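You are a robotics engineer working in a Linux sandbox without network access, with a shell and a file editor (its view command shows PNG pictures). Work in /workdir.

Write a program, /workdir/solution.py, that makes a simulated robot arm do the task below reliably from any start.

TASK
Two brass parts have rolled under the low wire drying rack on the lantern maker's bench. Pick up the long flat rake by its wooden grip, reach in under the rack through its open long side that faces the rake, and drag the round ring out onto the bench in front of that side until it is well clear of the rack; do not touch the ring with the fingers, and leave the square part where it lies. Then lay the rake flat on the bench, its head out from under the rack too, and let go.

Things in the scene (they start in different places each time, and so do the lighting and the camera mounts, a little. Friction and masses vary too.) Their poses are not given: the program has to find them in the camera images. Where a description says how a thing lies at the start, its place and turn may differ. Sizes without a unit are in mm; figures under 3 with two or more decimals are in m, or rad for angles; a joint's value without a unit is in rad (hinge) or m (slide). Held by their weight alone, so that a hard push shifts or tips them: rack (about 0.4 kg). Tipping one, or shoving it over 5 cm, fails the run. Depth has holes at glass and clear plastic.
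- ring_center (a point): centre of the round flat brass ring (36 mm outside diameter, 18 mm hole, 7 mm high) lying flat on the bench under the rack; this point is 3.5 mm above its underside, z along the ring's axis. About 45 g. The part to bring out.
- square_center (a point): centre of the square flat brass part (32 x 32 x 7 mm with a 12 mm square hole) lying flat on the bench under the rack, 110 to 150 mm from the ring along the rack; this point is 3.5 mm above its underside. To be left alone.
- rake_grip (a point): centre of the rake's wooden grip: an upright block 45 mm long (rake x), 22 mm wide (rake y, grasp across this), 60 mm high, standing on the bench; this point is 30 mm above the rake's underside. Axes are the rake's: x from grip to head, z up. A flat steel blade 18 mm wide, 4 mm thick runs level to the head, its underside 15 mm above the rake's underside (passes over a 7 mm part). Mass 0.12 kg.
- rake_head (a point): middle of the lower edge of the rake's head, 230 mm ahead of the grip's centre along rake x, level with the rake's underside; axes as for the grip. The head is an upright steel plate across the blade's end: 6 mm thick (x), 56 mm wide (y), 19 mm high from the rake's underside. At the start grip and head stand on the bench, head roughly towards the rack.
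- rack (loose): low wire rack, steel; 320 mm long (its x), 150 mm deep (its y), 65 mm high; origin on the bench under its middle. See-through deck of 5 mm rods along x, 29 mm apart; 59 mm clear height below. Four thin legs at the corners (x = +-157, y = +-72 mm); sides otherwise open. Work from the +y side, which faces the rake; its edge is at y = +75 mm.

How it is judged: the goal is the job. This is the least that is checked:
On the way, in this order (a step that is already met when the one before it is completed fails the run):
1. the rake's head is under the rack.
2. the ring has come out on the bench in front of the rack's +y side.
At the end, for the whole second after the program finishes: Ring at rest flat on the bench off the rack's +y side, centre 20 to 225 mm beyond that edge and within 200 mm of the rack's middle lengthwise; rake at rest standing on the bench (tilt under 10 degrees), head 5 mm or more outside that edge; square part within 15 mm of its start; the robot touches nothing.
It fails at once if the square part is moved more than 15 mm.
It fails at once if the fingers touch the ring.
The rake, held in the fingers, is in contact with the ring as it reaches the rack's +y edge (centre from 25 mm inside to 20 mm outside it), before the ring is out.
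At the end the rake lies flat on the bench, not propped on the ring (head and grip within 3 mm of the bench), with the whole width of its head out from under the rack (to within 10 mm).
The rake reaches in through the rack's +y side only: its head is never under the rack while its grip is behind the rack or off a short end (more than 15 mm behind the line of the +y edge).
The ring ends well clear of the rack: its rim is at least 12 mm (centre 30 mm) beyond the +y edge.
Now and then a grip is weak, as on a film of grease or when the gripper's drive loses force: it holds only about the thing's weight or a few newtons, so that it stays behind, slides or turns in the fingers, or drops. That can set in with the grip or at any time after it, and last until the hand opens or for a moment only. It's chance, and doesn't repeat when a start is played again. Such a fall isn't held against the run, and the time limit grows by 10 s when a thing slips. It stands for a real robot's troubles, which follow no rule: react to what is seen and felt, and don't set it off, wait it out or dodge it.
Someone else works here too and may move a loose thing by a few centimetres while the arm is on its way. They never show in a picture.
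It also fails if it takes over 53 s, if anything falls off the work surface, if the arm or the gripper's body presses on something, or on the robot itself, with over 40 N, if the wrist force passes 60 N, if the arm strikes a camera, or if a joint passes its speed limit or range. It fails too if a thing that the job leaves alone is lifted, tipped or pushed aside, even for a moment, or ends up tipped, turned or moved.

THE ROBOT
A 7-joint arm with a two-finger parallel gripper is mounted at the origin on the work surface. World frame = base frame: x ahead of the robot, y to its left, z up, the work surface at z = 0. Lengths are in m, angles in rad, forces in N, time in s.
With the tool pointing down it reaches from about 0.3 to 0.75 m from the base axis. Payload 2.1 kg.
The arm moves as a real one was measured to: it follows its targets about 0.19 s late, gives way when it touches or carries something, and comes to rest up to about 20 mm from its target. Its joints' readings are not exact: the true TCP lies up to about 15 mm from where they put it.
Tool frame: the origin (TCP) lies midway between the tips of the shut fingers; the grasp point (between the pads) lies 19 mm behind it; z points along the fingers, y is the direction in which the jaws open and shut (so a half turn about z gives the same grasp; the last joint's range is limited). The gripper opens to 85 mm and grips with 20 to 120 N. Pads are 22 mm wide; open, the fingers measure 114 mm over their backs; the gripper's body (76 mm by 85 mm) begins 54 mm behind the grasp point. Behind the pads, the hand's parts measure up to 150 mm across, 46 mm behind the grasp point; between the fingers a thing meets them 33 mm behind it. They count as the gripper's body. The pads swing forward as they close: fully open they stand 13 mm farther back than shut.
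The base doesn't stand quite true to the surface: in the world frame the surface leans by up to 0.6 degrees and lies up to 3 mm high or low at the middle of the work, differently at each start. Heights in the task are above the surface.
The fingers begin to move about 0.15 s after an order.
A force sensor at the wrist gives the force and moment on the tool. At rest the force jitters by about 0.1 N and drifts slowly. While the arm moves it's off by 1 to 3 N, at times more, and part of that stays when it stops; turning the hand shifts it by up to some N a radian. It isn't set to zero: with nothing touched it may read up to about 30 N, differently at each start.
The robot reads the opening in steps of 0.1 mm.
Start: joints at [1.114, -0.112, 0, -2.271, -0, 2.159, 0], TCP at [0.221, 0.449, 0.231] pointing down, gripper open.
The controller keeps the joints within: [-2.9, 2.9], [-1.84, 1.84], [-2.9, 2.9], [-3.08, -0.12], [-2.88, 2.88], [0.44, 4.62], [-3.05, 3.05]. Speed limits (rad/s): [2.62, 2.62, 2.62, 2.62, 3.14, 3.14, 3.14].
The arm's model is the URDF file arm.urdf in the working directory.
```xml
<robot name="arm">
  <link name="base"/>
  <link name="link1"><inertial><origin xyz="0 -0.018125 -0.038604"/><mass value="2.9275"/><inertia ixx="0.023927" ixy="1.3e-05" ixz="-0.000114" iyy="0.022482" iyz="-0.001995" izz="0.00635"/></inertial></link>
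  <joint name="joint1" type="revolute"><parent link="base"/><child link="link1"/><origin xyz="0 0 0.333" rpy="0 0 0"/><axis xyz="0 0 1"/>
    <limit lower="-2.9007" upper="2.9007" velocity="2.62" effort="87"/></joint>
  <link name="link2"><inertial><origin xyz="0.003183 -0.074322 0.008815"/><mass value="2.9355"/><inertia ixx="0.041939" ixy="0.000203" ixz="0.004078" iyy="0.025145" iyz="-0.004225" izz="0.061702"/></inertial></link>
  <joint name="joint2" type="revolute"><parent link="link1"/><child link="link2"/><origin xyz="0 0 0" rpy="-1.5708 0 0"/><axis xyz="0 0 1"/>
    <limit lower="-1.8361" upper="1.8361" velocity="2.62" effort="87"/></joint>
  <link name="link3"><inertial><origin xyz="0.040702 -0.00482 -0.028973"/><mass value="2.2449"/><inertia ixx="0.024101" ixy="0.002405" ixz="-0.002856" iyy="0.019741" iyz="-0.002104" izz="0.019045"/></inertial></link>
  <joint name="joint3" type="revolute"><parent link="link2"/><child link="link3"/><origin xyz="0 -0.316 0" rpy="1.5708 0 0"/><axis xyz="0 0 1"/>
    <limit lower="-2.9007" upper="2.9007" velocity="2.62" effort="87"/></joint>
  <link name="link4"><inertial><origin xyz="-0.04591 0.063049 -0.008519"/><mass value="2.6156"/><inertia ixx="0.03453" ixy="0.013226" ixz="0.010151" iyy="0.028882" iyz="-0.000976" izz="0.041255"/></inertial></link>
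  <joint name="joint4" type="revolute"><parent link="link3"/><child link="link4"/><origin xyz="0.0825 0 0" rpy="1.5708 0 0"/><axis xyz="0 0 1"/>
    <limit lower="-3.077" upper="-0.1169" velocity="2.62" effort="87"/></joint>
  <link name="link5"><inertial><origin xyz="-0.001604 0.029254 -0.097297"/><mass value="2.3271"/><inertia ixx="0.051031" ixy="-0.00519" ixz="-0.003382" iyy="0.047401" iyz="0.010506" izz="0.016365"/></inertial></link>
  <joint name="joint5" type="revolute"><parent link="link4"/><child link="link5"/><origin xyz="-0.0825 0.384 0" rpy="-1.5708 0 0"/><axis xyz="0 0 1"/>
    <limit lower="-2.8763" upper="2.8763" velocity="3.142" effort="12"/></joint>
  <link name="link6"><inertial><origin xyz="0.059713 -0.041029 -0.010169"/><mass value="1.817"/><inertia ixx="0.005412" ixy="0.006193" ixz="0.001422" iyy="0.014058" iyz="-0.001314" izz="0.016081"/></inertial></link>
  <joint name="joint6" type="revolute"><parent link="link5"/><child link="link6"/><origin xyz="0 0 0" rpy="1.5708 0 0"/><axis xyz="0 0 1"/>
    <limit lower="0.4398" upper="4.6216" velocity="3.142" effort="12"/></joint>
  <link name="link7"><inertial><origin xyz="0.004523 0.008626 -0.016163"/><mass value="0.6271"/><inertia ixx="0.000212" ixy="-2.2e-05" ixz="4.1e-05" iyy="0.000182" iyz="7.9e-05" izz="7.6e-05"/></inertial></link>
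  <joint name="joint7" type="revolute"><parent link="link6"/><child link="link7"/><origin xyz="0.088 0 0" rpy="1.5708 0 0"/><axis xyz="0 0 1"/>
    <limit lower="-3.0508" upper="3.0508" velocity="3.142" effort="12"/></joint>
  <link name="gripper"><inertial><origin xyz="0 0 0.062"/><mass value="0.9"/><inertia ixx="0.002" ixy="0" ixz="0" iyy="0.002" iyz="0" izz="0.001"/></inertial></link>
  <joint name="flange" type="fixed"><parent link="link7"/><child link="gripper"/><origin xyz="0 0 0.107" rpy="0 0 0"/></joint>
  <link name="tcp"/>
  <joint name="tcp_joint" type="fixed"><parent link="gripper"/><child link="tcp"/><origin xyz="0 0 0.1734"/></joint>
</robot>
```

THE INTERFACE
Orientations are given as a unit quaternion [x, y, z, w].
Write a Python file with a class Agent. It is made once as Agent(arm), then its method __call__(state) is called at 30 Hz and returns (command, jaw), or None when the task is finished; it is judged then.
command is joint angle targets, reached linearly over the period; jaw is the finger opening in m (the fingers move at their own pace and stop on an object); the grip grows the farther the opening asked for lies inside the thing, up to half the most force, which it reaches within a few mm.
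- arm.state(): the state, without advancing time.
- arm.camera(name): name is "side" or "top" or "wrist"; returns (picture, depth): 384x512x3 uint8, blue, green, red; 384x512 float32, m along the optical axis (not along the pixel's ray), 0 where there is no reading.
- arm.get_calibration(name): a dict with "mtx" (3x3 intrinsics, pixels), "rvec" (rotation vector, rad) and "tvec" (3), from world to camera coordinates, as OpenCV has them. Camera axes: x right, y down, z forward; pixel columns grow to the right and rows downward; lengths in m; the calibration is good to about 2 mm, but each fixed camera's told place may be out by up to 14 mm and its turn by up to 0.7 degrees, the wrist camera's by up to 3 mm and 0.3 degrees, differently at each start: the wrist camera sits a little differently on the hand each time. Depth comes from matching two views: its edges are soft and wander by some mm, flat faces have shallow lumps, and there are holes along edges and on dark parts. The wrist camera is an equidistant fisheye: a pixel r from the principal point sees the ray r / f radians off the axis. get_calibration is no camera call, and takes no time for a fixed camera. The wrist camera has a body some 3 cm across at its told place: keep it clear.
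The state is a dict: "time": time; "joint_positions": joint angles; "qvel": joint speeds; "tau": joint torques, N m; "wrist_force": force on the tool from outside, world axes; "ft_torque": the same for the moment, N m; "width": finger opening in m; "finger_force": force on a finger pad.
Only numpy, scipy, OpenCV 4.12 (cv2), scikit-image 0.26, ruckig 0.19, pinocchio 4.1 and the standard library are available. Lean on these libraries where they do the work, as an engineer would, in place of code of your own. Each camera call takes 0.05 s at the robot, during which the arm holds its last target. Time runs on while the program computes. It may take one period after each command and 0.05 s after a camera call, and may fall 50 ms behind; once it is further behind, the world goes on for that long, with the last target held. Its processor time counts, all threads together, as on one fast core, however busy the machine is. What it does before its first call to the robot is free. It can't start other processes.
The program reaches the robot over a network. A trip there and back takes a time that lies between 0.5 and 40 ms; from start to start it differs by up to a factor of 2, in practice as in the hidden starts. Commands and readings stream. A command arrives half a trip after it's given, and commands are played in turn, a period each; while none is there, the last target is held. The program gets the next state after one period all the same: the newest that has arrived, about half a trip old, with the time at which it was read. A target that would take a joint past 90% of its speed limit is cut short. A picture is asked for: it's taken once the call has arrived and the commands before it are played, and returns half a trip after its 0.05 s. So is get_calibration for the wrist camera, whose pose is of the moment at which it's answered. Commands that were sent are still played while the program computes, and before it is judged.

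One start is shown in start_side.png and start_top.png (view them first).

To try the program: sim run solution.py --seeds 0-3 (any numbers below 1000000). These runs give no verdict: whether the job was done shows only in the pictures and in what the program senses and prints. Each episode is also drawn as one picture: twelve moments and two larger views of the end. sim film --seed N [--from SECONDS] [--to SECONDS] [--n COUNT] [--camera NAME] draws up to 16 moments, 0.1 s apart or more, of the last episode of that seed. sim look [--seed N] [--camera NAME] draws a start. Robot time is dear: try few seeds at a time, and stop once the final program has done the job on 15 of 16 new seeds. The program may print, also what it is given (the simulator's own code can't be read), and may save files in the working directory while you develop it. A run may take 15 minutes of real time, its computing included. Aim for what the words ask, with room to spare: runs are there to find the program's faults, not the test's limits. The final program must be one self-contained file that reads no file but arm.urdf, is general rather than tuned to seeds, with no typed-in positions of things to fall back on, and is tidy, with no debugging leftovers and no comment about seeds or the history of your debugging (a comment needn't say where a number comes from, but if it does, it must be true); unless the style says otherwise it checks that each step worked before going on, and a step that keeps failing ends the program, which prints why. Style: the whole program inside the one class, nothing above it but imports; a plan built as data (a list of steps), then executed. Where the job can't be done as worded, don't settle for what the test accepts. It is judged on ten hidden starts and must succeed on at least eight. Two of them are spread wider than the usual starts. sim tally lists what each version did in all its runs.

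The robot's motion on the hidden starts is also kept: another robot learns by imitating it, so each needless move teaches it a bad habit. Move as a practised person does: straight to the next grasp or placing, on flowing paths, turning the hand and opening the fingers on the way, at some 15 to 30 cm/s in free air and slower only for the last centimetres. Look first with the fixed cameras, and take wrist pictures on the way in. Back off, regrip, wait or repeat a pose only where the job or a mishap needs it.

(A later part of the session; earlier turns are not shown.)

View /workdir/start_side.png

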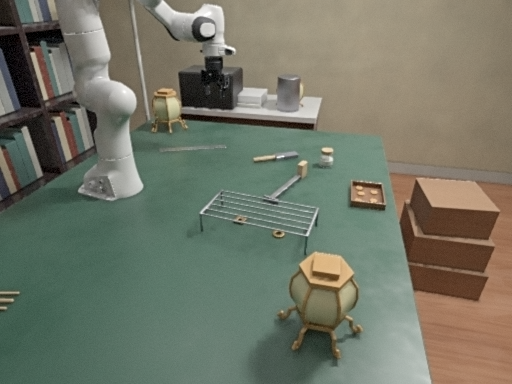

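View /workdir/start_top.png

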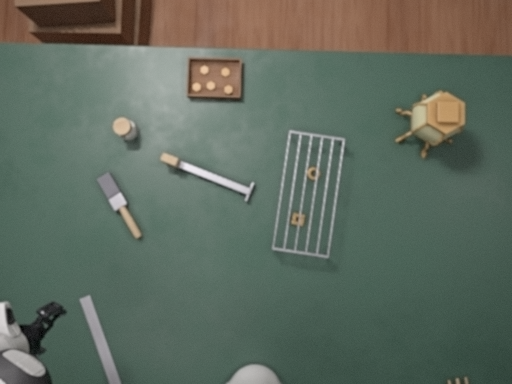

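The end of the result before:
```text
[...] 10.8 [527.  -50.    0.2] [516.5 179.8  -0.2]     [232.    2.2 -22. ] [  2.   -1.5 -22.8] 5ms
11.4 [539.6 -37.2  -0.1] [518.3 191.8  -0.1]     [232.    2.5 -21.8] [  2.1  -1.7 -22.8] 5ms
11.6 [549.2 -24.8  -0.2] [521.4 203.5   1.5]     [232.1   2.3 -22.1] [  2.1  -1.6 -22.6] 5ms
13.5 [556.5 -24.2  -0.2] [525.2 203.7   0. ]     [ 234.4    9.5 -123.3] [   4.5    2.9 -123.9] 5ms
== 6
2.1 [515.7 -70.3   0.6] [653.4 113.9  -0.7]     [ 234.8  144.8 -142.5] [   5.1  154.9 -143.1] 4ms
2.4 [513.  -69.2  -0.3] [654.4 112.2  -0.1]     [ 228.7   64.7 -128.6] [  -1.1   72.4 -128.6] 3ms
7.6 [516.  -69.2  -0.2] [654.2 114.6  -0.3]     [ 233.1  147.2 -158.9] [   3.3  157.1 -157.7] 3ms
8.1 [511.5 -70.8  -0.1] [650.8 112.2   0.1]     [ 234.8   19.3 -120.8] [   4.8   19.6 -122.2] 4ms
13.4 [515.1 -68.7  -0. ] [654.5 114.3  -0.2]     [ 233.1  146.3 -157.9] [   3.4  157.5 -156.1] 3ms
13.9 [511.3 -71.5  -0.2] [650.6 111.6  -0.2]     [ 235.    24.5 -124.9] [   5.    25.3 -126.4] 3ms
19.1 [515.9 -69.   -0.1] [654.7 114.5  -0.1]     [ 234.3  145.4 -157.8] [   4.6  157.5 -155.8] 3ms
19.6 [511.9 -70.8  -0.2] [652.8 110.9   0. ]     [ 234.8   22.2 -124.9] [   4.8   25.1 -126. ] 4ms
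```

```bash
cd /workdir; ./go.sh 6-13 | grep -v 'data/\|drawn\|printed'
```

```text
seed 6: ran (11.33 s, 0.08 s of it while the program computed)
  peaks (forces smoothed over 0.04 s; joint_speed as a share of its limit): {'wrist_N': 4.32, 'joint_speed': 0.32}
    Done: the ring is 66 mm clear of the rack's edge.
seed 7: ran (11.02 s, 0.15 s of it while the program computed)
  peaks (forces smoothed over 0.04 s; joint_speed as a share of its limit): {'wrist_N': 2.49, 'joint_speed': 0.42}
    Done: the ring is 71 mm clear of the rack's edge.
seed 8: ran (10.89 s, 0.16 s of it while the program computed)
  peaks (forces smoothed over 0.04 s; joint_speed as a share of its limit): {'wrist_N': 3.87, 'joint_speed': 0.3}; upsets: ['rake was moved 16 mm at 1.4 s']
    Done: the ring is 65 mm clear of the rack's edge.
seed 9: ran (17.7 s, 0.1 s of it while the program computed)
  peaks (forces smoothed over 0.04 s; joint_speed as a share of its limit): {'wrist_N': 4.57, 'joint_speed': 0.34}; upsets: ['rake was moved 22 mm at 1.7 s']
    4.4 s, grasp: the fingers missed the grip
    7.3 s, grasp: the fingers missed the grip
    Done: the ring is 67 mm clear of the rack's edge.
seed 10: ran (10.63 s, 0.1 s of it while the program computed)
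  peaks (forces smoothed over 0.04 s; joint_speed as a share of its limit): {'wrist_N': 4.49, 'joint_speed': 0.28}
    Done: the ring is 70 mm clear of the rack's edge.
seed 11: ran (10.32 s, 0.07 s of it while the program computed)
  peaks (forces smoothed over 0.04 s; joint_speed as a share of its limit): {'wrist_N': 4.18, 'joint_speed': 0.54}
    Done: the ring is 64 mm clear of the rack's edge.
seed 12: ran (10.68 s, 0.08 s of it while the program computed)
  peaks (forces smoothed over 0.04 s; joint_speed as a share of its limit): {'wrist_N': 3.91, 'joint_speed': 0.47}
    Done: the ring is 71 mm clear of the rack's edge.
seed 13: ran (15.06 s, 0.1 s of it while the program computed)
  peaks (forces smoothed over 0.04 s; joint_speed as a share of its limit): {'wrist_N': 3.7, 'joint_speed': 0.53}; upsets: ['rake was moved 32 mm at 0.9 s']
    5.5 s, reach_in: the rake slipped in the fingers
    Done: the ring is 68 mm clear of the rack's edge.
8 run
```

```bash
cd /workdir; python show.py 13 p; cp pics/a.png pics/c.png; python show.py 9 p; grep 'seed 9 drawn' o.txt
```

View /workdir/pics/c.png

View /workdir/pics/b.png

```text
0.01 STEP survey
0.11 STEP approach
1.14   rake head [505.   56.3   0.7] grip [399.6 260.7  -0.2] yaw -62.7 inhand head [ 316.3  193.9 -165.9] grip [ 113.1   86.  -167.8] level 11.0 [-14.9  -2. ]
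1.74   rake head [500.3  49.2  -0.4] grip [398.6 255.5  -0.1] yaw -63.8 inhand head [ 244.7   -7.9 -116.1] grip [  14.7   -9.2 -117.9] level 9.1 [-16.2   5. ]
2.31 STEP grasp
2.67   top rack [ 585.3 -131.  6206.7] ring [72.9 14.9] sq [-73.9  13.5] off [ -3.1 -10.5] ring in head [231.6  59.5   0.8] c [10.   9.3 39.1 34.1] 33.4
2.88   rake head [498.5  51.    0.3] grip [394.7 256.2   0.2] yaw -63.2 inhand head [228.2  -0.3 -21.2] grip [ -1.8  -3.1 -20.2] level 9.2 [-13.3   2.3]
2.88 STEP reach_in
2.88   skew 0.0
3.64   rake head [509.2  45.6  21.5] grip [414.2 255.1  21.6] yaw -65.6 inhand head [228.3  -0.7 -21. ] grip [ -1.6  -2.7 -20.3] level 9.5 [-14.6   3.4]
4.38   top rack [ 585.9 -131.  6206.7] ring [72.2 15.4] sq [-74.5  13.4] off [  3.9 -18.8] ring in head [140.1  33.3 -20.2] c [ 9.3  6.4 36.7 33.3] 33.4
5.17   top rack [ 585.3 -131.  6213.4] ring [72.9 14.4] sq [-73.8  14. ] off [  3.9 -18.8] ring in head [ 39.7   3.4 -21.2] c [ 7.3 34.1 26.8] 33.4
5.48   rake head [ 658.4 -153.7    0.1] grip [677.6  75.   16.2] yaw -94.8 inhand head [224.8  -2.8 -37.8] grip [ -4.8  -2.9 -25.2] level 9.7 [-11.1  21.7]
5.72 STEP lay_down
6.35 STEP let_go
6.68 STEP recentre
6.78   rake head [ 657.3 -177.3   -0.3] grip [676.7  51.9  -0.2] yaw -94.8 inhand head [225.   -2.7 -37.6] grip [ -4.7  -3.2 -25.2] level 9.9 [-11.   21.3]
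7.35 STEP grasp
7.72   top rack [ 585.9 -131.  6213.4] ring [ 73.2 -43. ] sq [-74.4  13.4] off [  3.9 -18.8] ring in head [20.3  4.3  0.3] c [ 6.9 33.4 24.3] 33.4
7.92   rake head [ 657.2 -177.4    0.2] grip [673.7  52.    0.4] yaw -94.1 inhand head [230.6  -0.8 -20.6] grip [  0.7  -3.5 -20.7] level 9.4 [-10.4  22. ]
7.92 STEP reach_in
7.92   skew 0.0
8.65   rake head [ 657.7 -176.8   20.4] grip [674.4  52.6  21.1] yaw -94.2 inhand head [230.4  -1.  -20.8] grip [  0.5  -3.4 -20.6] level 9.5 [-10.1  22.3]
9.05   top rack [ 585.3 -131.  6206.7] ring [ 74.9 -46. ] sq [-73.3  13. ] off [  3.9 -18.8] ring in head [ 17.2   5.6 -20. ] c [ 6.7 34.4 18.4] 33.4
9.32   rake head [ 655.6 -217.4   20.6] grip [672.9  11.9  20.7] yaw -94.3 inhand head [230.8  -1.4 -20.5] grip [  0.8  -2.8 -20.8] level 9.6 [-9.4 22.6]
9.32 STEP drag
10.95   rake head [ 664.1 -140.8   -0.1] grip [680.8  88.6   5.1] yaw -94.1 inhand head [230.7  -1.7 -20.2] grip [  0.7  -2.8 -20.6] level 9.8 [-11.5  21. ]
11.22   top rack [ 585.9 -131.  6213.4] ring [67.9 71. ] sq [-74.9  13.4] off [  3.9 -18.8] ring in head [-19.5  -5.6  -0.4] c [ 7.4 34.1 13.8  0.9] 33.4
11.52   rake head [670.4 -62.   -0.2] grip [686.  167.5   4.6] yaw -93.9 inhand head [230.8  -1.  -20.1] grip [  0.8  -3.2 -20.7] level 10.2 [-14.1  20.3]
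11.75   top rack [ 586.6 -131.  6213.4] ring [ 66.9 137.7] sq [-75.1  13.9] off [  3.9 -18.8] ring in head [-19.   -6.6  -0.2] c [ 8.5 36.4 18.8 11.6] 33.4
11.75 STEP lay_down
12.25 STEP let_go
12.58 STEP withdraw
13.55   rake head [673.  -35.   -0.2] grip [690.  194.4  -0.3] yaw -94.2 inhand head [ 234.7    0.  -122.6] grip [   4.7   -0.3 -123.5] level 10.4 [-15.4  20.8]
13.75   top rack [ 585.3 -131.  6206.7] ring [ 67.3 143.5] sq [-73.9  13.5] off [  3.9 -18.8] ring in head [-22.6  -7.4   0.2] c [ 7.6 34.8 20.8 20.8] 33.4
0.02 STEP survey
0.12 STEP approach
1.61   rake head [666.  134.2   0.3] grip [592.9 352.2  -0.9] yaw -71.5 inhand head [ 265.3  201.4 -151.7] grip [  45.4  134.1 -156.9] level 6.7 [-19.1  12.6]
2.26   rake head [644.  119.1  -0.4] grip [572.6 337.7   0.1] yaw -71.9 inhand head [ 239.2  -19.  -104.4] grip [   9.2  -19.2 -105.5] level 5.8 [-21.2  19.1]
2.94   rake head [645.2 118.9  -0.1] grip [571.3 336.7  -0.2] yaw -71.3 inhand head [236.5 -23.2 -79.5] grip [  6.5 -24.2 -81.2] level 7.4 [-20.9  18.7]
3.84 STEP grasp
4.22   top rack [ 590.9 -117.8   80.9] ring [-60.3  12.5] sq [54.2 -3.7] off [ -1.8 -11.4] ring in head [ 190.2 -188.1   -0. ] c [11.2  8.3 37.4 32.4] 40.3
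4.44   rake None
4.44 STEP let_go
4.78 STEP approach
5.66   rake head [646.2 119.4  -0.2] grip [569.7 336.3  -0.3] yaw -70.6 inhand head [ 229.9    1.8 -111.8] grip [  -0.1   -1.4 -112.7] level 6.4 [-20.5  18. ]
5.78   rake head [645.7 118.7  -0.7] grip [570.8 336.2   0. ] yaw -71.0 inhand head [ 230.3    1.7 -125.2] grip [   0.3    0.1 -125.5] level 6.0 [-20.7  18.2]
6.67 STEP grasp
7.06   top rack [ 590.9 -117.2   80.9] ring [-60.4  11.9] sq [54.1 -4.3] off [ -1.8 -11.8] ring in head [ 189.4 -189.6    1.2] c [11.   8.1 37.3 32.1] 40.3
7.28   rake None
7.28 STEP let_go
7.61 STEP approach
8.49   rake head [645.3 118.6  -0.1] grip [569.5 335.8  -0.4] yaw -70.8 inhand head [ 229.9   -0.2 -110.8] grip [  -0.1   -1.4 -112. ] level 6.4 [-20.4  18.3]
8.60   rake head [645.7 118.9  -0.1] grip [569.7 336.   -0.3] yaw -70.7 inhand head [ 229.6    0.7 -124.3] grip [  -0.4   -0.7 -125.6] level 5.4 [-20.8  18.6]
9.50 STEP grasp
9.88   top rack [ 590.9 -117.2   74.3] ring [-61.   11.5] sq [54.1 -4. ] off [ -1.8 -11.8] ring in head [ 188.4 -191.2   -0.1] c [11.1  8.2 37.4 32.6] 40.3
10.10   rake head [643.9 121.6   0.4] grip [565.3 337.8   0.6] yaw -70.0 inhand head [227.   -1.  -20.5] grip [ -3.   -3.4 -19.4] level 6.4 [-19.8  16.5]
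10.10 STEP reach_in
10.10   skew 0.0
10.92   rake head [630.1 106.3  20.4] grip [559.4 325.2  20.5] yaw -72.1 inhand head [227.1  -1.4 -20.7] grip [ -2.8  -2.7 -19.8] level 6.5 [-19.8  16.9]
11.27   top rack [ 590.9 -117.2   80.9] ring [-60.4  11.9] sq [54.6 -4.9] off [ -4.8 -12.7] ring in head [155.9 -76.2 -21.1] c [11.5  9.2 37.7 34.1] 40.3
12.08   top rack [ 591.6 -117.2   74.3] ring [-61.1  11.5] sq [54.4 -5.6] off [ -4.8 -12.7] ring in head [ 35.6  -2.1 -22.3] c [10.6 33.8 33.2] 40.3
12.37   rake head [ 527.  -139.9   22.7] grip [509.2  89.5  22.8] yaw -85.6 inhand head [227.1  -1.5 -20.9] grip [ -2.9  -3.  -19.7] level 6.4 [-11.7  18.4]
12.37 STEP drag
13.61   rake head [ 526.  -118.5   -0.6] grip [508.3 110.8   5.5] yaw -85.6 inhand head [226.7  -1.  -21. ] grip [ -3.3  -3.2 -19.3] level 6.2 [-12.4  17.9]
13.86   top rack [ 590.9 -117.2   74.3] ring [-59.1  72.5] sq [54.1 -4. ] off [ -4.8 -12.7] ring in head [-21.   -0.    0.5] c [11.  33.9  5.2  5.2] 40.3
14.18   rake head [519.9 -40.2  -0.5] grip [502.9 189.1   4.9] yaw -85.8 inhand head [226.8  -1.4 -20.9] grip [ -3.2  -2.9 -19.5] level 6.1 [-13.8  15.4]
14.43   top rack [ 590.9 -117.2   74.3] ring [-56.2 138.9] sq [54.6 -4.5] off [ -4.8 -12.7] ring in head [-17.6   3.4   0.4] c [11.7 36.6 11.7  6.9] 40.3
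14.43 STEP lay_down
14.86 STEP let_go
15.19 STEP withdraw
16.17   rake head [519.  -12.6  -0.6] grip [502.7 216.8   0. ] yaw -85.9 inhand head [ 229.5    1.1 -123.7] grip [  -0.5    0.6 -123.9] level 5.1 [-15.5  16.8]
16.38   top rack [ 591.6 -117.2   80.9] ring [-56.9 142.3] sq [53.4 -5.8] off [ -4.8 -12.7] ring in head [-19.9   1.    0.6] c [10.6 33.  13.9 13.9] 40.3
seed 9 drawn, picture: /workdir/pics/film_29_9.png
```

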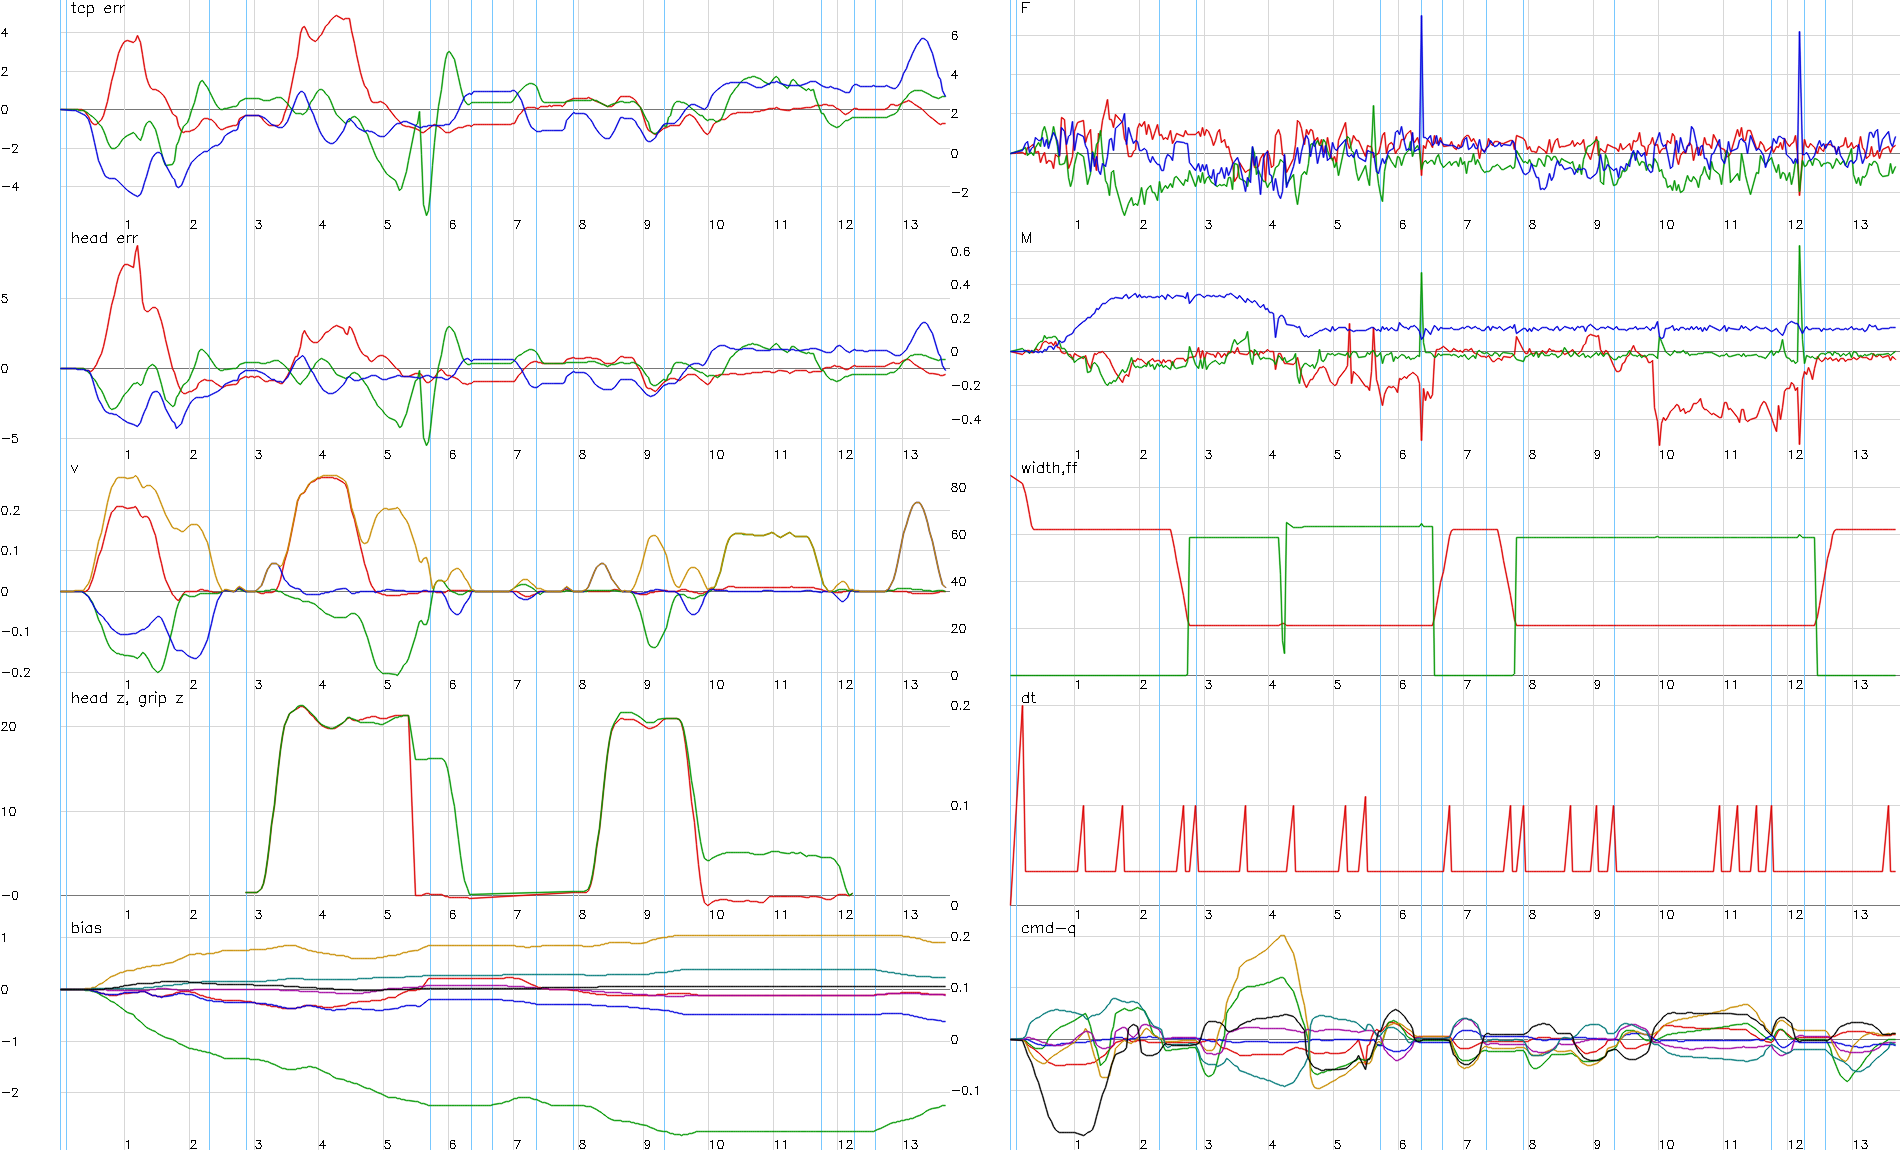

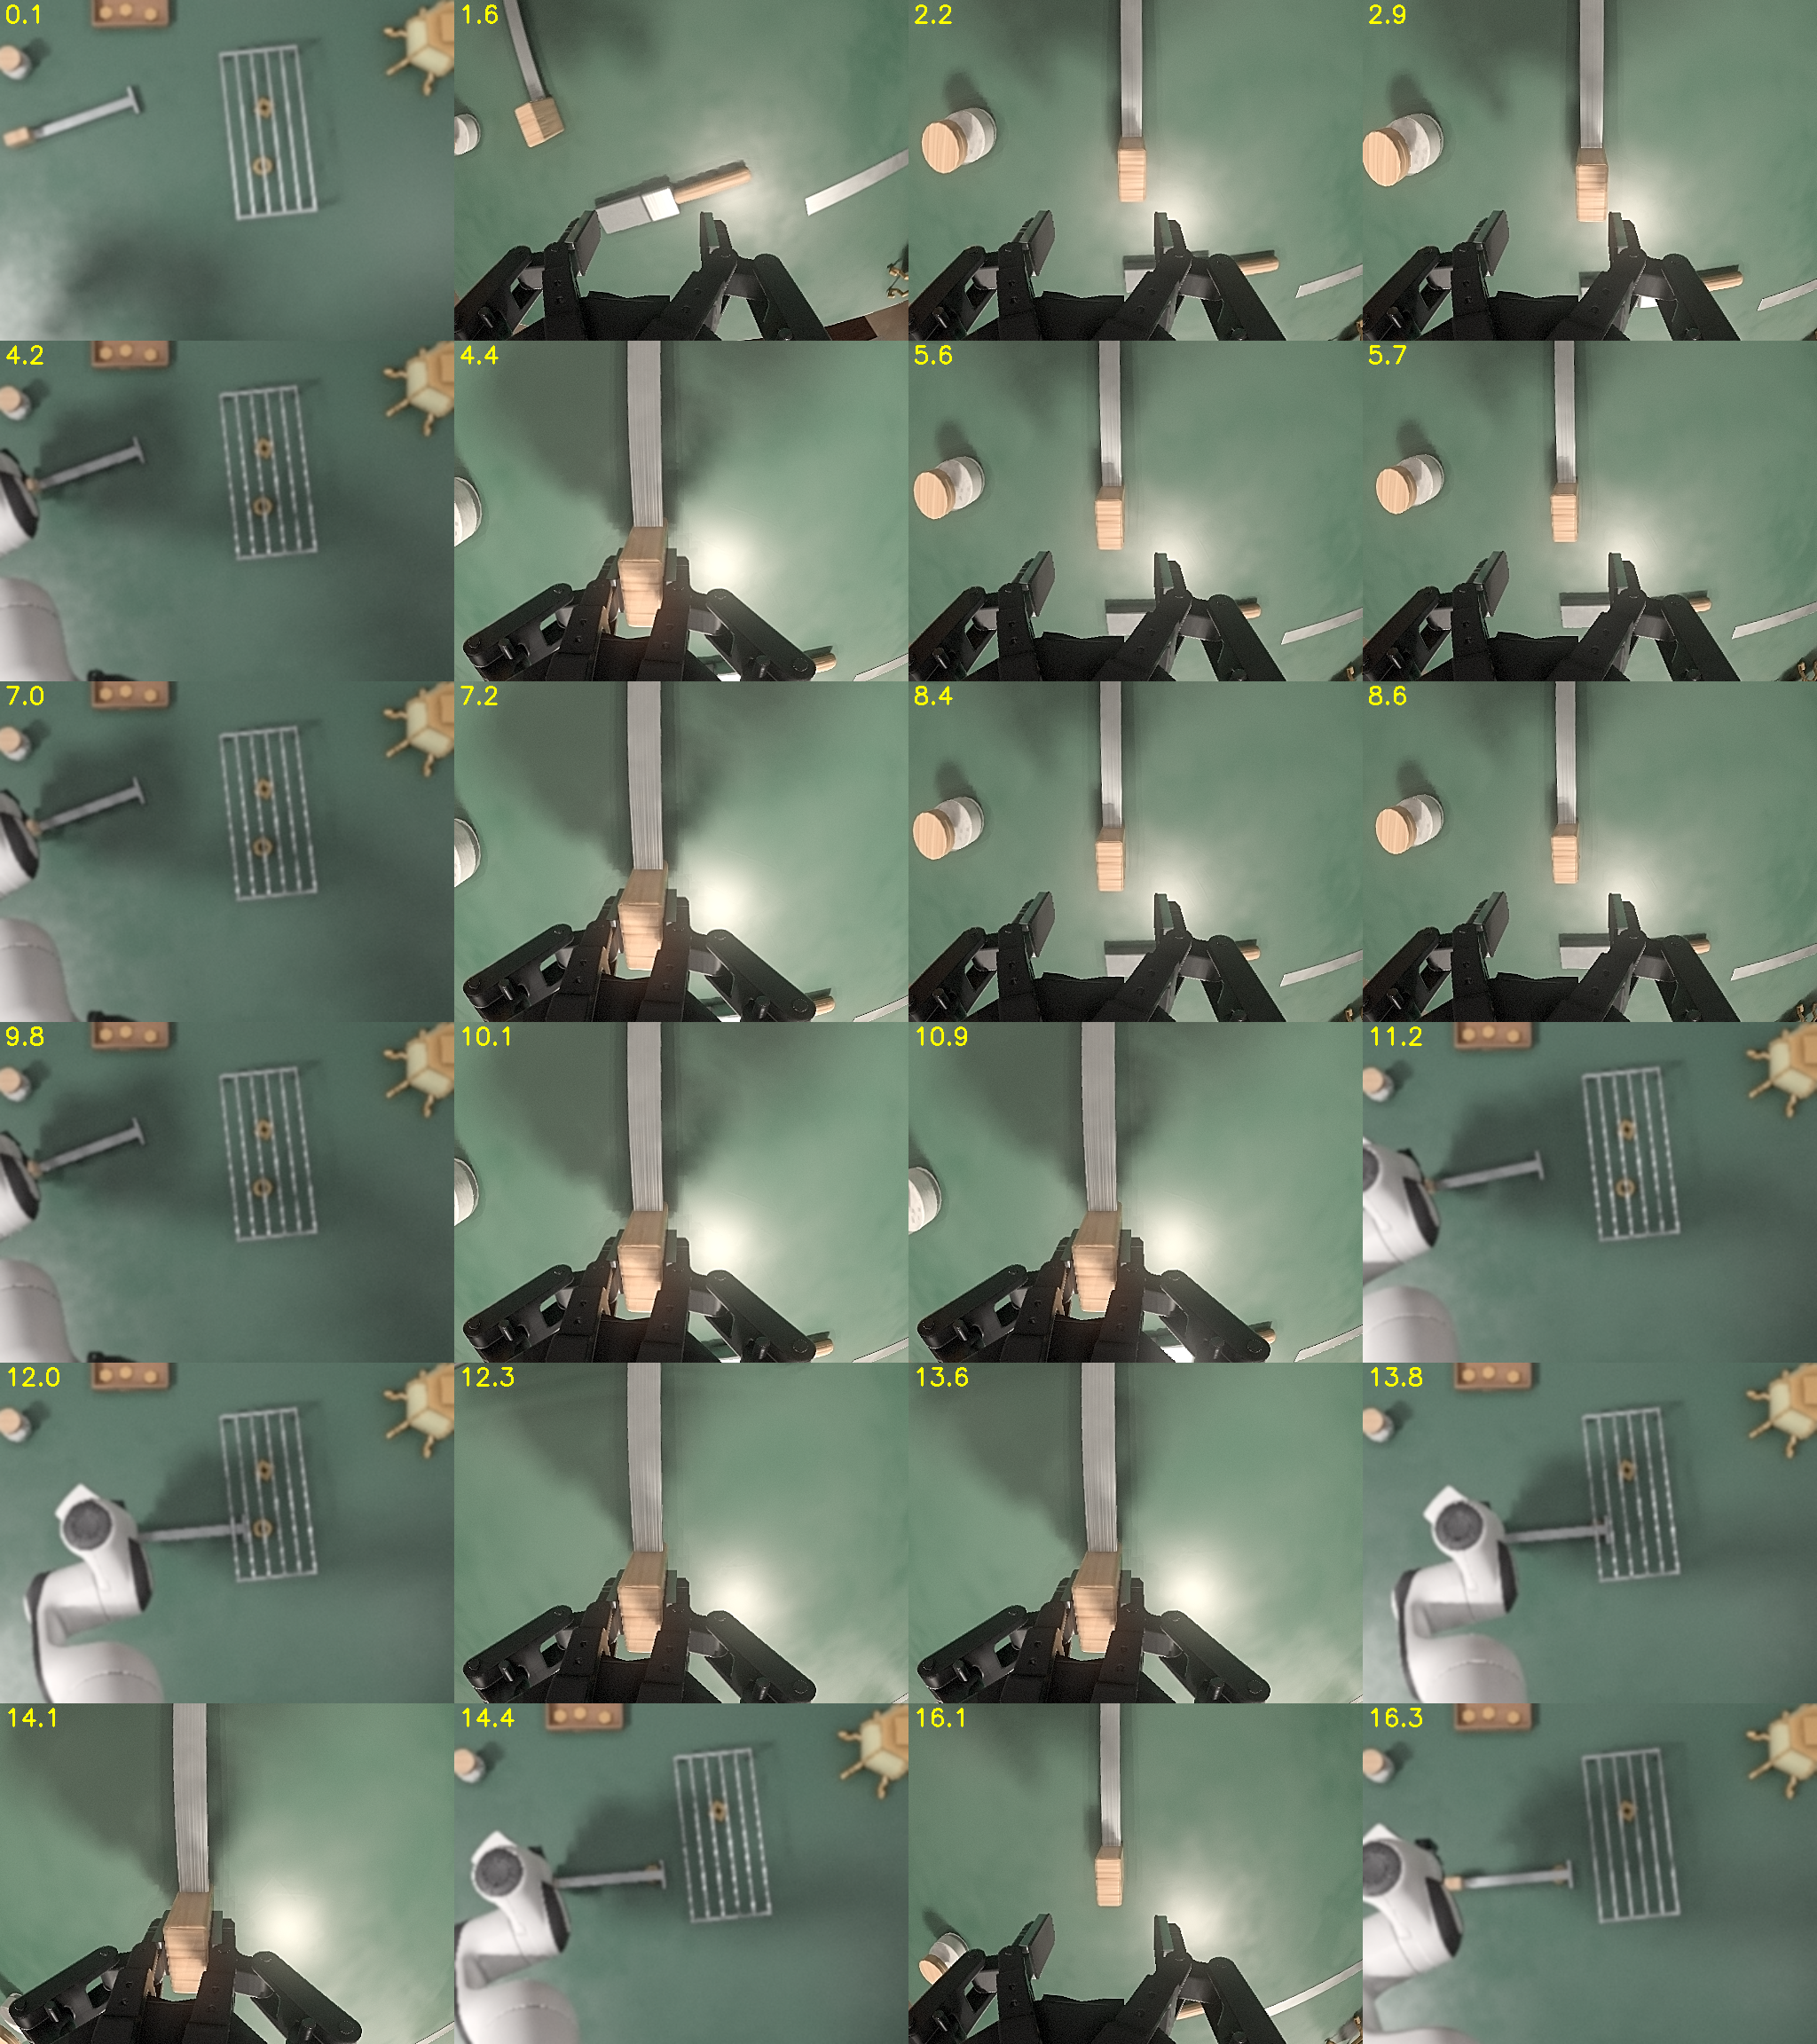

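```bash
cd /workdir; python - <<'E'
s=open('solution.py').read()
def between(a,b,new):
    global s
    i=s.index(a);j=s.index(b,i);s=s[:i]+new+s[j:]
def rep(a,b):
    global s
    assert s.count(a)==1,(a,s.count(a));s=s.replace(a,b)
between("    def survey(self)","    # ---------------------------------------------------------------- geometry",'''    def survey(self):
        """Find everything with the top camera."""
        view = yield from self.look("top")
        self.rake = self.find_rake(view)
        self.rack, parts = self.find_rack_and_parts(view)
        self.square, self.ring = sorted(parts, key=lambda centre: self.roundness(view, centre))
        self.clutter = self.find_clutter(view)

    def approach(self):
        """Bring the open fingers down around the grip, correcting by wrist pictures on the way."""
        if self.hand().translation[2] < self.ABOVE_GRIP:
            self.rise()
            yield from self.follow(until=0.3)
        self.move(self.over_grip(self.HOVER), self.FAST)
        yield from self.follow(until=0.8)
        yield from self.watch_rake()
        self.move(self.over_grip(self.HOVER), self.FAST)
        yield from self.follow(until=0.6)
        self.move(self.over_grip(self.GRASP_HEIGHT), self.MODERATE)
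        yield from self.wait(0.15)
        yield from self.wait(1.0, lambda: self.hand().translation[2] < self.HOVER)
        if (yield from self.watch_rake()) > 0.012:
            self.brake()
            self.move(self.over_grip(max(self.planned_hand().translation[2], self.ABOVE_GRIP)), self.MODERATE)
            yield from self.follow(until=0.2)
        yield from self.settle_on_grip()

    def grasp(self):
        """Close on the grip and note how the rake sits in the hand."""
        self.jaw = self.SHUT
        yield from self.wait(0.25)
        self.touching = True
        yield from self.watch_bench()
        yield from self.wait(0.6, self.grip_is_firm)
        view = yield from self.look("wrist")
        seen = self.measure_rake(view, self.rake)
        if seen is None or abs(self.state["width"] - self.GRIP_WIDTH) > 0.005:
            raise self.Fault("the fingers missed the grip", "approach", ["let_go"])
        self.rake = seen
        if not self.grip_is_firm():
            raise self.Fault("the grip is slack", "grasp", ["let_go"])
        self.hold = self.first_hold = view.hand.inverse() * seen
        self.hold_check_due = self.clock + self.HOLD_CHECK
        self.lead_from(self.RAKE_LENGTH)

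    def reach_in(self):
        """Lift the rake, swing it into line and carry its head in over the ring."""
        self.choose_heading()
        self.tare()
        if self.hooked:
            return
        self.touching = False
        head = self.held_rake()
        self.carry(self.pose(*head.translation[:2], self.CARRY_HEIGHT, self.yaw(head)), self.SLOW)
        yield from self.carry_on(until=0.35)
        entry = self.entry_pose(head)
        if entry is not None:
            self.carry(entry, self.FAST)
            yield from self.carry_on(until=min(0.55, self.remaining() - 0.15))
            yield from self.watch_bench()
        else:
            yield from self.carry_on(until=0.15)
        for _ in range(3):
            self.carry(self.behind_ring(self.CARRY_HEIGHT), self.MODERATE)
            aimed_at = self.ring + self.offset
            yield from self.carry_on(until=0.55)
            yield from self.watch_bench()
            yield from self.carry_on(until=0.25)
            if np.linalg.norm(self.ring + self.offset - aimed_at) < 0.01:
                return
            self.choose_heading()
        raise self.Fault("the ring does not stay where it was seen", "reach_in")

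    def drag(self):
        """Set the head down behind the ring and draw it out."""
        if not self.hooked:
            self.carry(self.behind_ring(-self.PRESS, self.DIP), self.SLOW)
            yield from self.carry_on(until=-0.3, condition=lambda: self.held_rake().translation[2] < 0.004)
        self.touching = True
        out = max(self.RING_OUT, self.beyond_edge(self.ring))
        self.carry(self.lane_pose(out, self.HOOKED, -self.PRESS, self.DIP), self.RAKING)
        for until in (0.7, 0.15) if self.remaining() > 1.2 else (0.1,):
            yield from self.carry_on(until)
            yield from self.watch_bench(raking=True)
            if not self.hooked:
                yield from self.watch_hold()
                raise self.Fault("the ring is not following the head", "reach_in")

    def lay_down(self):
        """Lower the rake until it stands on the bench."""
        self.touching = True
        head = self.planned_hand() * self.hold
        self.tare()
        self.carry(self.pose(*head.translation[:2], -0.001, self.yaw(head)), self.SLOW)
        yield from self.wait(self.remaining() + 0.1, lambda: self.load()[2] > 6)
        self.brake()
        self.rake = self.held_rake()

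    def let_go(self):
        """Open the fingers."""
        self.jaw, self.hold = self.OPEN, None
        yield from self.wait(1.0, lambda: self.state["width"] > self.GRIP_WIDTH + 0.02)
        self.touching = False
        if self.state["width"] < self.GRIP_WIDTH + 0.01:
            raise self.Fault("the fingers do not open", "approach", ["let_go"])

    def withdraw(self):
        """Lift the hand clear and check the result."""
        self.rise()
        yield from self.follow(until=0.2)
        yield from self.watch_rake()
        yield from self.follow()
        yield from self.watch_bench()
        if self.beyond_edge(self.ring) < self.RING_CLEAR:
            raise self.Fault("the ring is not clear of the rack", "approach")
        if not self.head_is_out(self.rake):
            raise self.Fault("the rake's head is still under the rack", "approach")
        if self.rake.translation[2] > 0.0045:
            raise self.Fault("the rake's head is propped up", "approach")

    def recentre(self):
        """After a slip, bring the open fingers back to the middle of the grip."""
        view = yield from self.look("wrist")
        seen = self.measure_rake(view, self.rake)
        if seen is None:
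            raise self.Fault("the rake is out of sight", "approach")
        self.rake = seen
        error = view.hand.inverse() * self.over_grip(self.GRASP_HEIGHT)
        if abs(error.translation[1]) > 0.012 or abs(self.yaw(error)) > 0.25:
            raise self.Fault("the grip is no longer between the fingers", "approach")
        yield from self.settle_on_grip()

    def search(self):
        """Take the hand out of the top camera's view and find the rake anew."""
        self.lead_from(0.0)
        self.move(self.home, self.FAST)
        yield from self.follow()
        view = yield from self.look("top")
        self.rake = self.pose(*self.offset, 0.0, 0.0) * self.find_rake(view)

    def settle_on_grip(self):
        self.tare()
        self.move(self.over_grip(self.GRASP_HEIGHT), self.MODERATE)
        yield from self.wait(self.remaining() - 0.15, self.bumped)
        if self.bumped():
            raise self.Fault("the fingers ran into something", "approach")

    # ---------------------------------------------------------------- checks

    def tare(self):
        self.unloaded = np.array(self.state["wrist_force"])

    def load(self):
        return self.state["wrist_force"] - self.unloaded

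    def bumped(self):
        return np.linalg.norm(self.load()) > 15

    def grip_is_firm(self):
        return self.state["finger_force"] > 20

    def head_is_out(self, rake):
        corners = [rake.act(np.array([0.0, side * self.HEAD_WIDTH / 2, 0.0]))[:2] for side in (-1, 1)]
        return min(self.beyond_edge(corner - self.offset) for corner in corners) > self.HEAD_CLEAR

    def carry_on(self, until, condition=None):
        """Like follow, with the rake in the fingers: keeps feeling and looking for bumps and slips."""
        end = self.clock + self.remaining() - until
        while self.clock < end and not (condition and condition()):
            yield from self.tick()
            if self.bumped():
                raise self.Fault("the rake ran into something", "grasp", self.REGRIP)
            if self.state["width"] < self.GRIP_WIDTH - 0.005:
                self.rake = self.held_rake()
                raise self.Fault("the rake fell from the fingers", "grasp", ["let_go", "recentre"])
            if not self.grip_is_firm():
                self.hold_check_due = min(self.hold_check_due, self.clock + 0.06)
            if self.clock >= self.hold_check_due:
                yield from self.watch_hold()

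    def watch_rake(self):
        """Find the standing rake from the wrist; returns how far it is from where it was thought to be."""
        view = yield from self.look("wrist")
        seen = self.measure_rake(view, self.rake)
        if seen is None:
            raise self.Fault("the wrist camera does not find the rake", "approach", ["search"])
        before, self.rake = self.rake, seen
        return np.linalg.norm(self.grip(seen) - self.grip(before)) + 0.05 * abs(self.yaw(before.inverse() * seen))

    def watch_hold(self):
        """See from the wrist whether the rake has slid or turned in the fingers."""
        view = yield from self.look("wrist")
        self.hold_check_due = self.clock + self.HOLD_CHECK
        expected = view.hand * self.hold
        seen = self.measure_rake(view, expected)
        if seen is None:
            raise self.Fault("the rake is out of sight", "grasp", self.REGRIP)
        self.hold = view.hand.inverse() * seen
        if self.hooked and self.head_is_out(seen * self.pose(0.01, 0, 0, 0)):
            return  # the ring is out already, so a slip would be no reason to grip again
        slide, _, sink = np.abs(self.grip(self.hold) - self.grip(self.first_hold))
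        droop = abs(self.hold.translation[2] - self.first_hold.translation[2])
        if slide > 0.008 or (max(sink, droop) > 0.007 and not self.touching):
            raise self.Fault("the rake slipped in the fingers", "grasp", self.REGRIP)
        if not self.grip_is_firm():
            raise self.Fault("the grip went slack", "grasp", self.REGRIP)

    def watch_bench(self, raking=False):
        """Follow the rack and the parts from above, and tie that view to the hand by the rake's head."""
        view = yield from self.look("top")
        rack, contrast = self.fit(view, view.pale, self.shapes.rack, self.rack, (0.05, 0.05, 0.16), (10, 10, 3))
        if contrast > 0.55 * self.rack_contrast:
            self.rack = rack
        head = self.rake if self.hold is None else view.hand * self.hold
        if self.head_is_out(head) and not (raking or self.hooked):
            shape = self.shapes.head + [0, 0, head.translation[2], 0]
            guess = (*(head.translation[:2] - self.offset), self.yaw(head))
            seen, contrast = self.fit(view, view.pale, shape, guess, (0.04, 0.04, 0.03), (12, 12, 1))
            if contrast > 4:
                self.offset = head.translation[:2] - seen[:2]
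        self.square = self.track_part(view, [self.square], self.ring)
        # A ring on the head is all but hidden by the blade, whereas one left behind is in plain view.
        on_head = head.act(np.array([-self.HOOKED, 0.0, 0.0]))[:2] - self.offset
        self.ring = self.track_part(view, [on_head, self.ring] if raking or self.hooked else [self.ring], self.square)
        x, y, _ = head.actInv(np.r_[self.ring + self.offset, 0.0])
        self.hooked = head.translation[2] < 0.005 and -0.045 < x < -0.008 and abs(y) < 0.022

''')
rep('''                yield from self.halt()
                if failures''','''                self.brake()
                yield from self.follow()
                if failures''')
rep('''    MAX_FAILURES = 4
    LAST_RETRY = 44.0
''','''    REGRIP = ["lay_down", "let_go", "recentre"]
    MAX_FAILURES = 4  # of one step
    LAST_RETRY = 45.0  # s
''')
rep("    RAKE_LENGTH = 0.230\n","    RAKE_LENGTH, HEAD_WIDTH = 0.230, 0.056\n")
rep("FAST, RAKING, SLOW = 0.28, 0.14, 0.08","FAST, MODERATE, RAKING, SLOW = 0.28, 0.18, 0.14, 0.08")
rep("    HOVER, GRASP_HEIGHT, CARRY_HEIGHT = 0.13, 0.021, 0.022\n","    HOVER, ABOVE_GRIP, GRASP_HEIGHT = 0.13, 0.075, 0.021  # heights of the TCP\n    CARRY_HEIGHT = 0.022  # of the rake: over the parts, under the deck\n")
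rep("    HEAD_CLEAR = 0.015\n    REACH = 0.74\n","    HEAD_CLEAR = 0.012\n    REACH = (0.33, 0.74)\n    HOLD_CHECK = 0.45  # s between wrist pictures of the carried rake\n")
between("    def behind_ring","    def entry_pose",'''    def behind_ring(self, height, pitch=0.0):
        """The rake with its head past the ring, though never so far in that the grip meets the rack."""
        out = self.beyond_edge(self.ring)
        room = self.beyond_edge(self.ring - (self.RAKE_LENGTH - self.HOOKED) * self.direction(self.heading)) - 0.03
        if room < 0.003:
            raise self.Fault("the ring is beyond the rake's reach", "reach_in")
        return self.lane_pose(out, self.HOOKED + min(self.OVERREACH, room), height, pitch)

''')
rep('''            grips = heads - self.RAKE_LENGTH * ahead
''','''            grips = heads - self.RAKE_LENGTH * ahead
            radii = np.linalg.norm(grips, axis=1)
''')
rep("0.3 * max(0.0, np.linalg.norm(grips, axis=1).max() - self.REACH))","0.3 * np.abs(radii - np.clip(radii, *self.REACH)).max())")
between("    def warm_spots","    def roundness",'''    def spots(self, view, mask, z):
        """The centres of a mask's small patches, taken to lie at height z."""
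        mask = cv2.morphologyEx(mask.astype(np.uint8), cv2.MORPH_CLOSE, np.ones((5, 5), np.uint8))
        outlines = cv2.findContours(mask, cv2.RETR_EXTERNAL, cv2.CHAIN_APPROX_NONE)[0]
        return [cv2.minAreaRect(self.at_height(view, outline, z))[0]
                for outline in outlines if 25 < cv2.contourArea(outline) < 450]

    def find_rake(self, view):
        """The tall wooden block that has a steel blade and head in front of it."""
        height = self.cloud(view)[..., 2]
        found = []
        for centre in self.spots(view, (self.warmth(view) > 20) & (height > 0.03) & (height < 0.1), 0.055):
            guess, _ = self.fit(view, view.pale, self.shapes.rake, (*centre, 0), (0, 0, np.pi), (0, 0, 90))
            found.append(self.fit(view, view.pale, self.shapes.rake, guess, (0.015, 0.015, 0.08), (4, 4, 4)))
        grip, contrast = max(found, key=lambda f: f[1], default=(None, 0))
        if contrast < 9:
            raise self.Fault("the rake is not to be seen", "survey")
        return self.pose(*(grip[:2] + self.RAKE_LENGTH * self.direction(grip[2])), 0.0, grip[2])

    def find_rack_and_parts(self, view):
        """The rack's (x, y, yaw), its +y side towards the rake, and the two brass parts under it."""
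        warmth = self.warmth(view)
        parts = [self.fit(view, warmth, self.shapes.part, (*centre, 0), (0.01, 0.01, 0), (4, 4, 0))
                 for centre in self.spots(view, warmth > 20, 0.006)]
        pairs = [(min(a_contrast, b_contrast), a[:2], b[:2])
                 for (a, a_contrast), (b, b_contrast) in combinations(parts, 2)
                 if 0.09 < np.linalg.norm(a - b) < 0.19]
        for self.part_contrast, a, b in sorted(pairs, key=lambda pair: pair[0], reverse=True):
            guess = (*(a + b) / 2, np.arctan2(*(b - a)[::-1]))
            rack, self.rack_contrast = self.fit(view, view.pale, self.shapes.rack, guess, (0.07, 0.07, 0.6), (14, 14, 14))
            if (self.grip(self.rake)[:2] - rack[:2]) @ self.direction(rack[2] + np.pi / 2) < 0:
                rack[2] += np.pi
            inside = (np.array([a, b]) - rack[:2]) @ self.pose(0, 0, 0, rack[2]).rotation[:2, :2]
            if self.rack_contrast > 5 and np.all(np.abs(inside) < self.LEGS.max(axis=0)):
                return rack, (a, b)
        raise self.Fault("no rack with two brass parts under it is to be seen", "survey")

''')
rep("from types","from itertools import combinations\nfrom types")
between("        grip = self.grip(expected)\n","        blocks = [label",'''        near = np.linalg.norm(points[..., :2] - self.grip(expected)[:2], axis=2)
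        wood = view.warm[::2, ::2] > np.maximum(0.13 * view.red[::2, ::2], 18)
        high = (points[..., 2] > 0.047) & (points[..., 2] < 0.1)
        count, labels = cv2.connectedComponents((wood & high & (near < 0.1)).astype(np.uint8))
''')
between("    def fit_rake","        for _ in range(2):",'''    def fit_rake(self, block, others, yaw):
        """The rake's pose from points of its grip and other points, some of which are on its blade."""
        levels = np.arange(0.05, 0.1, 0.001)
        on_level = np.abs(block[:, 2] - levels[:, None]) < 0.003
        centre = np.median(block[on_level[on_level.sum(axis=1).argmax()]], axis=0)
        steel = others[(others[:, 2] > max(0.012, centre[2] - 0.065)) & (others[:, 2] < centre[2] - 0.032)]
        x, y = (steel - centre)[:, :2].T
        yaws = yaw + np.linspace(-0.8, 0.8, 41)[:, None]
        along, across = x * np.cos(yaws) + y * np.sin(yaws), np.abs(y * np.cos(yaws) - x * np.sin(yaws))
        on_strip = (along > 0.04) & (along < 0.13) & (across < 0.025)
        yaw = yaws[(on_strip * np.where(across < 0.01, 1, -1)).sum(axis=1).argmax(), 0]
        rake = self.pose(*centre[:2], 0.0, yaw)
''')
rep('''        x, _, z = ((block - rake.translation) @ rake.rotation).T
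        face = np.abs(z - self.GRIP_TOP) < 0.004
''','''        x, y, z = ((block - rake.translation) @ rake.rotation).T
        face = (np.abs(z - self.GRIP_TOP) < 0.004) & (np.abs(y) < 0.008) & (x < self.GRIP_LENGTH)
''')
between("    def halt(self)","    def solve(self",'''    def brake(self):
        """Drop what is left of the strokes and come to a stop."""
        self.catch_up()
        here = self.reference(self.clock)
        velocity = (here - self.reference(self.clock - 0.01)) / 0.01
        speed = max(np.linalg.norm(velocity[:3]), 0.25 * np.linalg.norm(velocity[3:]))
        self.base, self.strokes = here, []
        if speed > 0.005:
            self.add_stroke(0.13 * velocity, 0.13 * speed, speed, start_speed=speed)

    def follow(self, until=0.0):
        """Play the strokes until only so many seconds of them are left."""
        yield from self.wait(self.remaining() - until)

    def wait(self, seconds, condition=None):
        end = self.clock + seconds
        while self.clock < end and not (condition and condition()):
            yield from self.tick()

''')
rep('''        self.clock = max(self.clock, self.arm.state()["time"])
''','''        self.catch_up()
''')
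rep("    def add_stroke",'''    def catch_up(self):
        self.clock = max(self.clock, self.arm.state()["time"])

    def add_stroke''')
open('solution.py','w').write(s)
s=open('wrap.txt').read().replace("stand_back","search");open('wrap.txt','w').write(s)
E
cat > rep2.py <<'E'
from wv import *
import time,glob
np.set_printoptions(suppress=True,precision=1,linewidth=200)
for f in sorted(glob.glob('data/run*.pkl'),key=lambda f:int(f[8:-4])):
    V=[view(v) for v in pickle.load(open(f,'rb'))[2]];t=time.process_time();v=V[0];a.rake=r=a.find_rake(v);a.rack,parts=a.find_rack_and_parts(v);ro=[a.roundness(v,p) for p in parts];cl=a.find_clutter(v);t=time.process_time()-t
    H=[];bad=0;tm=0;rat=[]
    for v in V:
        if v.name!='wrist':continue
        held=v.hand.translation[2]<.06;e=r if not held else v.hand*a.pose(.23,0,-.021,0)
        t0=time.process_time();m=a.measure_rake(v,e);tm=max(tm,time.process_time()-t0)
        if m is None:bad+=1;continue
        r=m;h=v.hand.inverse()*r
        P=(a.cloud(v)-r.translation)@r.rotation;k=(abs(P[...,0]+.225)<.012)&(abs(P[...,1])<.006)&(abs(P[...,2]-.06)<.003);k2=(abs(P[...,0]+.15)<.03)&(abs(P[...,1])<.006)&(abs(P[...,2]-.019)<.003)
        rat.append([np.median(v.warm[k]),100*np.median(v.warm[k]/v.red[k]),100*np.median(v.warm[k2]/v.red[k2])])
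        if held:H.append(h.translation*1e3)
    print(f[8:-4],a.grip(a.rake)[:2]*1e3,a.rack*1e3,'c',round(a.rack_contrast),round(a.part_contrast),'round',np.array(ro)*100,'%.0f/%.0fms'%(t*1e3,tm*1e3),'none',bad,np.ptp(H,axis=0) if H else '',np.min(rat,0)[:2],np.max(rat,0)[2].round())
E
OMP_NUM_THREADS=1 python rep2.py
```

```text
0 [514.3 256.5] [ 599.2 -180.1 -157.2] c 15 46 round [-6.2  5.6] 168/6ms none 0 [0.2 0.3 0.5] [59.  30.2] 6.0
1 [576.5 149.8] [ 575.3 -120.   134. ] c 11 42 round [-8.1  3.4] 154/8ms none 0 [0.2 0.5 0.7] [55. 30.] 5.0
2 [490.1 202.6] [ 484.4 -317.1 -123.7] c 15 39 round [-6.9  3.6] 85/5ms none 0 [0.2 0.6 0.7] [54.  27.5] 8.0
3 [459.2 313.2] [ 439.  -153.8   23. ] c 15 36 round [-9.   4.6] 82/8ms none 0 [ 3.2 13.   3.2] [47.  30.6] 7.0
4 [576.2 335.4] [ 558.8 -101.4 -135.3] c 17 44 round [-5.9  0.9] 93/6ms none 0 [0.2 1.  0.7] [58.  33.8] 5.0
5 [577.7 180.6] [ 561.4 -214.4  -75.6] c 16 40 round [ 0.9 -8.3] 88/5ms none 0 [0.1 0.5 1.3] [67.  31.5] 7.0
6 [638.2 117. ] [ 548.4 -164.7  -35.3] c 14 40 round [ 3.6 -5.6] 81/7ms none 0 [0.3 0.5 0.9] [60.  27.3] 9.0
7 [449.7 132.9] [ 447.1 -309.9  -73.4] c 13 44 round [-6.3  3.6] 83/6ms none 0 [0.7 0.3 1.4] [46. 31.] 5.0
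8 [456.5 253.4] [ 569.1 -265.3   81.7] c 15 41 round [ 2.2 -6.5] 85/6ms none 0 [0.3 0.9 0.5] [67.  26.3] 3.0
9 [596.9 359.9] [ 591.2 -117.1   80.9] c 14 40 round [  3.8 -10.6] 79/6ms none 0 [1.4 1.8 2.4] [71.  30.4] 7.0
10 [478.2 322.7] [ 514.8 -203.1 -110. ] c 12 41 round [-7.  4.] 136/7ms none 0 [0.3 1.  0.6] [57.  29.5] 5.0
11 [337.2 268.8] [ 475.2 -259.4 -137.8] c 16 50 round [ 1.2 -8.4] 78/7ms none 0 [0.1 0.6 0.8] [76.  30.3] 6.0
12 [490.7 321.3] [ 576.7  -94.7 -102.6] c 14 44 round [-6.3  2.4] 82/6ms none 0 [0.3 0.2 1. ] [67.  29.7] 5.0
13 [417.9 292.5] [ 586.  -131.   -77.1] c 10 33 round [-4.1  6.2] 83/8ms none 0 [ 5.9  2.4 17.7] [52.  22.7] 7.0
```

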